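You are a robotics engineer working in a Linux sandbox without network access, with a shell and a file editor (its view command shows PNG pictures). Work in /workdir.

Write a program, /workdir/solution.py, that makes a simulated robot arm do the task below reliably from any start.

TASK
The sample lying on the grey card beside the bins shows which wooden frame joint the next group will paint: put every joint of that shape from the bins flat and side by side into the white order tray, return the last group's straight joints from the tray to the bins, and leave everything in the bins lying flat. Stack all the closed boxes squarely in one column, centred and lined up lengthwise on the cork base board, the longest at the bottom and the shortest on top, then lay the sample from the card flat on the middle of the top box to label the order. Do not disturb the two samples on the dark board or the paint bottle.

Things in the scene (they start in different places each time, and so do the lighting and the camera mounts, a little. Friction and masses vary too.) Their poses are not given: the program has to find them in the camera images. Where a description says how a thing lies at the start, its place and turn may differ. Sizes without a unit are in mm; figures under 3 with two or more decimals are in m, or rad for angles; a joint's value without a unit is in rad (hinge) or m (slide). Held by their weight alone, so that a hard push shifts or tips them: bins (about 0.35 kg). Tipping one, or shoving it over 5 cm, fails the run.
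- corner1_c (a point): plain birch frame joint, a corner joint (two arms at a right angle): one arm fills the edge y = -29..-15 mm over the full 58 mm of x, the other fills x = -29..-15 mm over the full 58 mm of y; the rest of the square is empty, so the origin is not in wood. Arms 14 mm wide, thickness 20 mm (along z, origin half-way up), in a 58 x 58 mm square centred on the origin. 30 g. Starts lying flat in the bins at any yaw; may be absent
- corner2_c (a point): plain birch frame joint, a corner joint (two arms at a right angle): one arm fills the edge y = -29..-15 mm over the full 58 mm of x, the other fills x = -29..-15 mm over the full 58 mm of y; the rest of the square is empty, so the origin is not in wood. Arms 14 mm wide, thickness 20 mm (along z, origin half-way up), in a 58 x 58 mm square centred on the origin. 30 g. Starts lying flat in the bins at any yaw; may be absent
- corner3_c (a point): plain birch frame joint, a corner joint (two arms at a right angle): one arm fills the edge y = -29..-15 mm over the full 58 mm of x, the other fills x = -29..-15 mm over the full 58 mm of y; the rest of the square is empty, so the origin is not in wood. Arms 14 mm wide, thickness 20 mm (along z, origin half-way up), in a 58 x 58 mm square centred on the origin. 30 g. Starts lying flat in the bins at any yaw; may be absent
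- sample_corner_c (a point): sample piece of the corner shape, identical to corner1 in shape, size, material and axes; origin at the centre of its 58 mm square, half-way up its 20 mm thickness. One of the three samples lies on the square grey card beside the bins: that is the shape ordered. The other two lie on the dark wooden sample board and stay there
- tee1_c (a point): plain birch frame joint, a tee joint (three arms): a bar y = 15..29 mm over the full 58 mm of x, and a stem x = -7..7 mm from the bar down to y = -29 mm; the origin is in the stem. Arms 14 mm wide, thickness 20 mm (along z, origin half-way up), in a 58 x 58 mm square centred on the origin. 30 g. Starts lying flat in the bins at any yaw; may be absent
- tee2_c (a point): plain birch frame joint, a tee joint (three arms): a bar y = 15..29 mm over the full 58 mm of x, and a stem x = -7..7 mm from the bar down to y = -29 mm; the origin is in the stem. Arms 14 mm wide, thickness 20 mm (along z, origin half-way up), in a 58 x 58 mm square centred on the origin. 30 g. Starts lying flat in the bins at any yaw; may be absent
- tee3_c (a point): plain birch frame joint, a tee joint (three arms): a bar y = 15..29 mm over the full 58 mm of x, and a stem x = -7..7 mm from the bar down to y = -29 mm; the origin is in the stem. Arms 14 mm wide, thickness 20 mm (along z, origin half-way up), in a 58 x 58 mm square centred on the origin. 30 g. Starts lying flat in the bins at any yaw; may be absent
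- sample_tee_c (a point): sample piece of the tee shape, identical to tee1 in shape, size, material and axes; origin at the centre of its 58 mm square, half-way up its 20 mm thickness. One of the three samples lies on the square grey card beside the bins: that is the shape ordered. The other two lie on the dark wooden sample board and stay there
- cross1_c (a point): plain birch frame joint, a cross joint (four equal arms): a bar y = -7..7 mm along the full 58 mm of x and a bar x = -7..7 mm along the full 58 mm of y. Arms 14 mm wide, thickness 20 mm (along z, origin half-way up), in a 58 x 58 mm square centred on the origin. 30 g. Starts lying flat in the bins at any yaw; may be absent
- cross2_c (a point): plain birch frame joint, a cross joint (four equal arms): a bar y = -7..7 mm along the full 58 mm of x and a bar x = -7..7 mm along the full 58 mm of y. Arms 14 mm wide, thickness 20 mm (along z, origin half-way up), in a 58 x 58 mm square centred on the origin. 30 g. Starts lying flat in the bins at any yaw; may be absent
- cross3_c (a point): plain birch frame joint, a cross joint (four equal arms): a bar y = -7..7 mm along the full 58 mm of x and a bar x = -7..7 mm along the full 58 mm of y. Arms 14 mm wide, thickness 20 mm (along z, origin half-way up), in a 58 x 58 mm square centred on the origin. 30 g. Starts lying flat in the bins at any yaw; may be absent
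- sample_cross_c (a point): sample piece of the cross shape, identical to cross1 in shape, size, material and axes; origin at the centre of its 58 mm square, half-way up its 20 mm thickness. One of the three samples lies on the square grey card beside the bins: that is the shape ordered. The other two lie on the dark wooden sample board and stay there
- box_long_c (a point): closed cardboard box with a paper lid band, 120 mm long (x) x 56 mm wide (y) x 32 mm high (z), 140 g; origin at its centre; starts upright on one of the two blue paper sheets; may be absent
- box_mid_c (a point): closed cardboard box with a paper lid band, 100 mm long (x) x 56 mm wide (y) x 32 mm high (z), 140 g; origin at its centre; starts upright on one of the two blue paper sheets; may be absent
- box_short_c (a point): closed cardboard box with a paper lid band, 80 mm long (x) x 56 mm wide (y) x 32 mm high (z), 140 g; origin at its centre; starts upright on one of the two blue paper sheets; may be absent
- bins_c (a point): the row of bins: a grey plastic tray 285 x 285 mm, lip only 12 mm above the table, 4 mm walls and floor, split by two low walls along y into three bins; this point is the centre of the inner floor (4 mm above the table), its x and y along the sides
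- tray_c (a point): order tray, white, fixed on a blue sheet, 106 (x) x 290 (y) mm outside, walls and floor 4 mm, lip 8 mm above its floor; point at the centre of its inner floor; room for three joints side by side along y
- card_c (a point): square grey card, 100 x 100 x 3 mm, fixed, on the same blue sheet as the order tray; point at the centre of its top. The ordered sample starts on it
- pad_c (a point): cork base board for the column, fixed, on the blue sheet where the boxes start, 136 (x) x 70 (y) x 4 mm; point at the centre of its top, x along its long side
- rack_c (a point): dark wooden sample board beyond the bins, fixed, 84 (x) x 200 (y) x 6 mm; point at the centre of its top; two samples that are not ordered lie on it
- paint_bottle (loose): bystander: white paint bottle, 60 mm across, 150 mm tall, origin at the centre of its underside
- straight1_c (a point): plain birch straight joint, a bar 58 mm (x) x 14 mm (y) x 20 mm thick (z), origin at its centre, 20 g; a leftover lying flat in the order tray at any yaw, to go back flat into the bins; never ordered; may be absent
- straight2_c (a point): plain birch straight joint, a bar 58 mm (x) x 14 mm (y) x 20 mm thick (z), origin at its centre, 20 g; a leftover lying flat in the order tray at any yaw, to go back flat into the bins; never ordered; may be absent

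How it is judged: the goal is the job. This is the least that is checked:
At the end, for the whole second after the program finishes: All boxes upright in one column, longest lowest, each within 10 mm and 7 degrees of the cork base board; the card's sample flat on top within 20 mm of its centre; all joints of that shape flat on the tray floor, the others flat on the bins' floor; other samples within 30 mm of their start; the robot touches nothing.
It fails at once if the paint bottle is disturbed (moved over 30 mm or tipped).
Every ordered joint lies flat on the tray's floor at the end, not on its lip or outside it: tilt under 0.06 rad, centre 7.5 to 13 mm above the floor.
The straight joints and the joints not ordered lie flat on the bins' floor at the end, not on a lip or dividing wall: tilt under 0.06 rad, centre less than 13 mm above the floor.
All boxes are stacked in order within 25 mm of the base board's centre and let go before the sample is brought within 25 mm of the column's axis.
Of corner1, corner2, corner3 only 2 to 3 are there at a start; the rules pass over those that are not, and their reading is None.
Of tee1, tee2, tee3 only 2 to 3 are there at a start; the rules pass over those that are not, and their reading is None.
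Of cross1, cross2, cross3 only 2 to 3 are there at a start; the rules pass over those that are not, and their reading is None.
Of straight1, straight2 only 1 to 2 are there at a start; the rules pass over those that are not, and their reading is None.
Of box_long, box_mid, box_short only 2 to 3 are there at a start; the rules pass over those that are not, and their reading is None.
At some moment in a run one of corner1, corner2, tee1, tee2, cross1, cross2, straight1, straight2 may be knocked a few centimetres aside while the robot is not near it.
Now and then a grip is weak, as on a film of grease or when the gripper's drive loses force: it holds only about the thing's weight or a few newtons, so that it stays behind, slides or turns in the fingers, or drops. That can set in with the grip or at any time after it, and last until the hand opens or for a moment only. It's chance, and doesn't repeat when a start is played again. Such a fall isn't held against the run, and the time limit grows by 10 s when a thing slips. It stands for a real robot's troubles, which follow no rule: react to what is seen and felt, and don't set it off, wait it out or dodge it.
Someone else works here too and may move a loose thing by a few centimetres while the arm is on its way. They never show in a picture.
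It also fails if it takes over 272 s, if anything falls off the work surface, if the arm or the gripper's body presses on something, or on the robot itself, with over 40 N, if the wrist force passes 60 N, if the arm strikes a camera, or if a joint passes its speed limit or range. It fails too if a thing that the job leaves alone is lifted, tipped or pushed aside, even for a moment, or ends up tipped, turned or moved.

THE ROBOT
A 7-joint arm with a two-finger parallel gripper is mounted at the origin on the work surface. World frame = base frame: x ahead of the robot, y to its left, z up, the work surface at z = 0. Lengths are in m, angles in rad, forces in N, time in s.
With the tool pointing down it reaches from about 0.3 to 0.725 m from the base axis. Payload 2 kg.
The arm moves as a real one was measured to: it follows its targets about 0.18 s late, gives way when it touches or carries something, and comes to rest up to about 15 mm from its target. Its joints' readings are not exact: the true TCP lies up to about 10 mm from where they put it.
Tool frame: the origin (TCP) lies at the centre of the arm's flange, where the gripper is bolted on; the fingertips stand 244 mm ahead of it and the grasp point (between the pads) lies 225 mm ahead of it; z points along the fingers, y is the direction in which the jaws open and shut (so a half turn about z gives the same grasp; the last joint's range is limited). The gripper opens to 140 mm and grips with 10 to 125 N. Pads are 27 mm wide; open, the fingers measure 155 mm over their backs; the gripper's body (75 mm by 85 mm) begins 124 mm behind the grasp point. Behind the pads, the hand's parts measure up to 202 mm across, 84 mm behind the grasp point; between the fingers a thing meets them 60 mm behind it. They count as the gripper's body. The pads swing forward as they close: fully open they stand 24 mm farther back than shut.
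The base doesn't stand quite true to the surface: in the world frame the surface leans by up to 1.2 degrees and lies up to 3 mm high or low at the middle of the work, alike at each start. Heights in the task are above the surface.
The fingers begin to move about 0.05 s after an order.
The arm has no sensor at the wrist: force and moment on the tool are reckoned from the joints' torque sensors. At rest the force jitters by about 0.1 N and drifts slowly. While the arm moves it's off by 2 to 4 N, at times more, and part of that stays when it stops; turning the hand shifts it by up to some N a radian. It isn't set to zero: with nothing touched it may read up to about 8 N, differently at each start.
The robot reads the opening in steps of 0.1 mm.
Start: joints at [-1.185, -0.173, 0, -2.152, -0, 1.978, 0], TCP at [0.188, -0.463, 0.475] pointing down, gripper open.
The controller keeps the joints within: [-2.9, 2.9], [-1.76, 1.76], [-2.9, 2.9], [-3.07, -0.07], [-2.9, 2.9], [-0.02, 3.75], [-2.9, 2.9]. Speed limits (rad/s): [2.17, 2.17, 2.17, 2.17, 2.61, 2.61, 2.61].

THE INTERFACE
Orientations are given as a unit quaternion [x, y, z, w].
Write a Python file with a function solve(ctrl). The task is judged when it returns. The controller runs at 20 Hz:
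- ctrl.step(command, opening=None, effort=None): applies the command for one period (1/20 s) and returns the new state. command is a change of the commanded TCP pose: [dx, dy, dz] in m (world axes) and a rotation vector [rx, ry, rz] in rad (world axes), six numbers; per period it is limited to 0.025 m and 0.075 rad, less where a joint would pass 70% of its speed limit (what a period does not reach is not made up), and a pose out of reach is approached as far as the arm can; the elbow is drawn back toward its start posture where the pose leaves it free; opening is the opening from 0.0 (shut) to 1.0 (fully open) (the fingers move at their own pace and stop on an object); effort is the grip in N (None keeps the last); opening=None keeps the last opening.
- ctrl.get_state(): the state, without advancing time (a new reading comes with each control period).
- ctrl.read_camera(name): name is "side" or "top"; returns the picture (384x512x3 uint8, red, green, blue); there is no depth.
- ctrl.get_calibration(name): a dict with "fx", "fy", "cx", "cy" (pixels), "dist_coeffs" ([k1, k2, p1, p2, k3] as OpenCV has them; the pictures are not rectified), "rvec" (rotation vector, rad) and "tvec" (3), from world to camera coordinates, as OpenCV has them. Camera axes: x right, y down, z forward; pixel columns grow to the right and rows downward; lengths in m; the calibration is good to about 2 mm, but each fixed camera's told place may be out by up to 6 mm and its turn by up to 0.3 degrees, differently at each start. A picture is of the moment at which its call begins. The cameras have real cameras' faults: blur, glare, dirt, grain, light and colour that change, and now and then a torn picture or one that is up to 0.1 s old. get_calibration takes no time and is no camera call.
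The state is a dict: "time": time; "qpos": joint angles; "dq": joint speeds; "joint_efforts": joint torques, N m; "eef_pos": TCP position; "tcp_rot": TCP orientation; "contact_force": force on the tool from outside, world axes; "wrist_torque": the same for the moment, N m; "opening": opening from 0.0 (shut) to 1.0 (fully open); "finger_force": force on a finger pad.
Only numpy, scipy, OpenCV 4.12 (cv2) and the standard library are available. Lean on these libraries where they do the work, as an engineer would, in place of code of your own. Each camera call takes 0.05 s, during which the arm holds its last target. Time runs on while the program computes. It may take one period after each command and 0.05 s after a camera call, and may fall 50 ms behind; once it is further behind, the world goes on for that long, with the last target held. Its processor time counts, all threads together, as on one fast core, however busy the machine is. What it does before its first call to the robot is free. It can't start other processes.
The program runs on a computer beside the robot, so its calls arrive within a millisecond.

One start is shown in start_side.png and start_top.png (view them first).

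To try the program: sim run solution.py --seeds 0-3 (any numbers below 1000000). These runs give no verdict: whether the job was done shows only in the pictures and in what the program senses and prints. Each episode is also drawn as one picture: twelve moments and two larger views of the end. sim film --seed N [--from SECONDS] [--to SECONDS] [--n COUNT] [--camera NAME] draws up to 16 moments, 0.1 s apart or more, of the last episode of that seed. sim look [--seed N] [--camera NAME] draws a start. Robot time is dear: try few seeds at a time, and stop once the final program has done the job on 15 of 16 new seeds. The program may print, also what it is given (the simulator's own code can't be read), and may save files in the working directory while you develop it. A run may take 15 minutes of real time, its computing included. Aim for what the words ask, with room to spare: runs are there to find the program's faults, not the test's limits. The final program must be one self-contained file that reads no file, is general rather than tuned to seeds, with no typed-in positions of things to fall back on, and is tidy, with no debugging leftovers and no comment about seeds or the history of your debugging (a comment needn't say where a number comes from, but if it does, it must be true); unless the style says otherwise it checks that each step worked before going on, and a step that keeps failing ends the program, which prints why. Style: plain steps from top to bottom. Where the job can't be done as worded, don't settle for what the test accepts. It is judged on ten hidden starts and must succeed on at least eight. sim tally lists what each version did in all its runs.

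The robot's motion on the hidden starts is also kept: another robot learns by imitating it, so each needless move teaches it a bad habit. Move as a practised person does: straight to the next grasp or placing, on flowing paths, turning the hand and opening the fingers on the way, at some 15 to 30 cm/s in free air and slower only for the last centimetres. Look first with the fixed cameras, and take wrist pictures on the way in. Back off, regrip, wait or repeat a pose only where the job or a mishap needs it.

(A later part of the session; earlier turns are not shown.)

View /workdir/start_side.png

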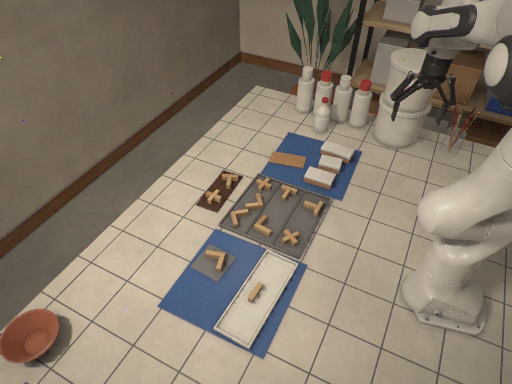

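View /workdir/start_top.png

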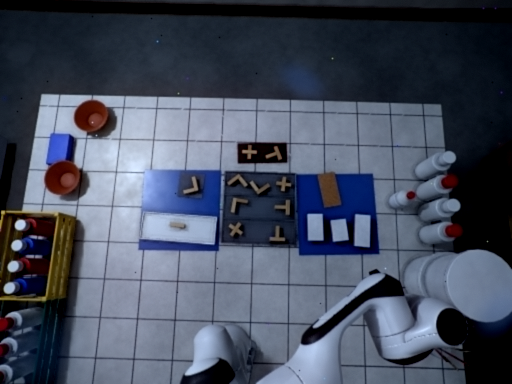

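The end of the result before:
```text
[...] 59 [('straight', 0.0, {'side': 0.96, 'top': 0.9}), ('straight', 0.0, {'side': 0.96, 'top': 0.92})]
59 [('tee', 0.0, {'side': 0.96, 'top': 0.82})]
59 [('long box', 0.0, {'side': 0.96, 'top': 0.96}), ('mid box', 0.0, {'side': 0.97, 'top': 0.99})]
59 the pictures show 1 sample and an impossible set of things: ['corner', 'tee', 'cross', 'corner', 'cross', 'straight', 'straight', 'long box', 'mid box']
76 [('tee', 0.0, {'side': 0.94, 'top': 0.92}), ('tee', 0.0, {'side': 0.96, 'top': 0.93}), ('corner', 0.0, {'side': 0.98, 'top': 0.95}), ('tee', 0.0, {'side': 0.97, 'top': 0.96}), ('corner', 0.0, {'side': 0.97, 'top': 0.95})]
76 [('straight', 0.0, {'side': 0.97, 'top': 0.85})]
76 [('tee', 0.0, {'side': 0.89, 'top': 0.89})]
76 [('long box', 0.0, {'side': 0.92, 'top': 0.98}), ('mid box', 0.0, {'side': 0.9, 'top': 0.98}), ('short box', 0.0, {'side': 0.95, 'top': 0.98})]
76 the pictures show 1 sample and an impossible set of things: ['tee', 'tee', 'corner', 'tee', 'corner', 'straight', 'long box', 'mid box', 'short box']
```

View /workdir/o.png

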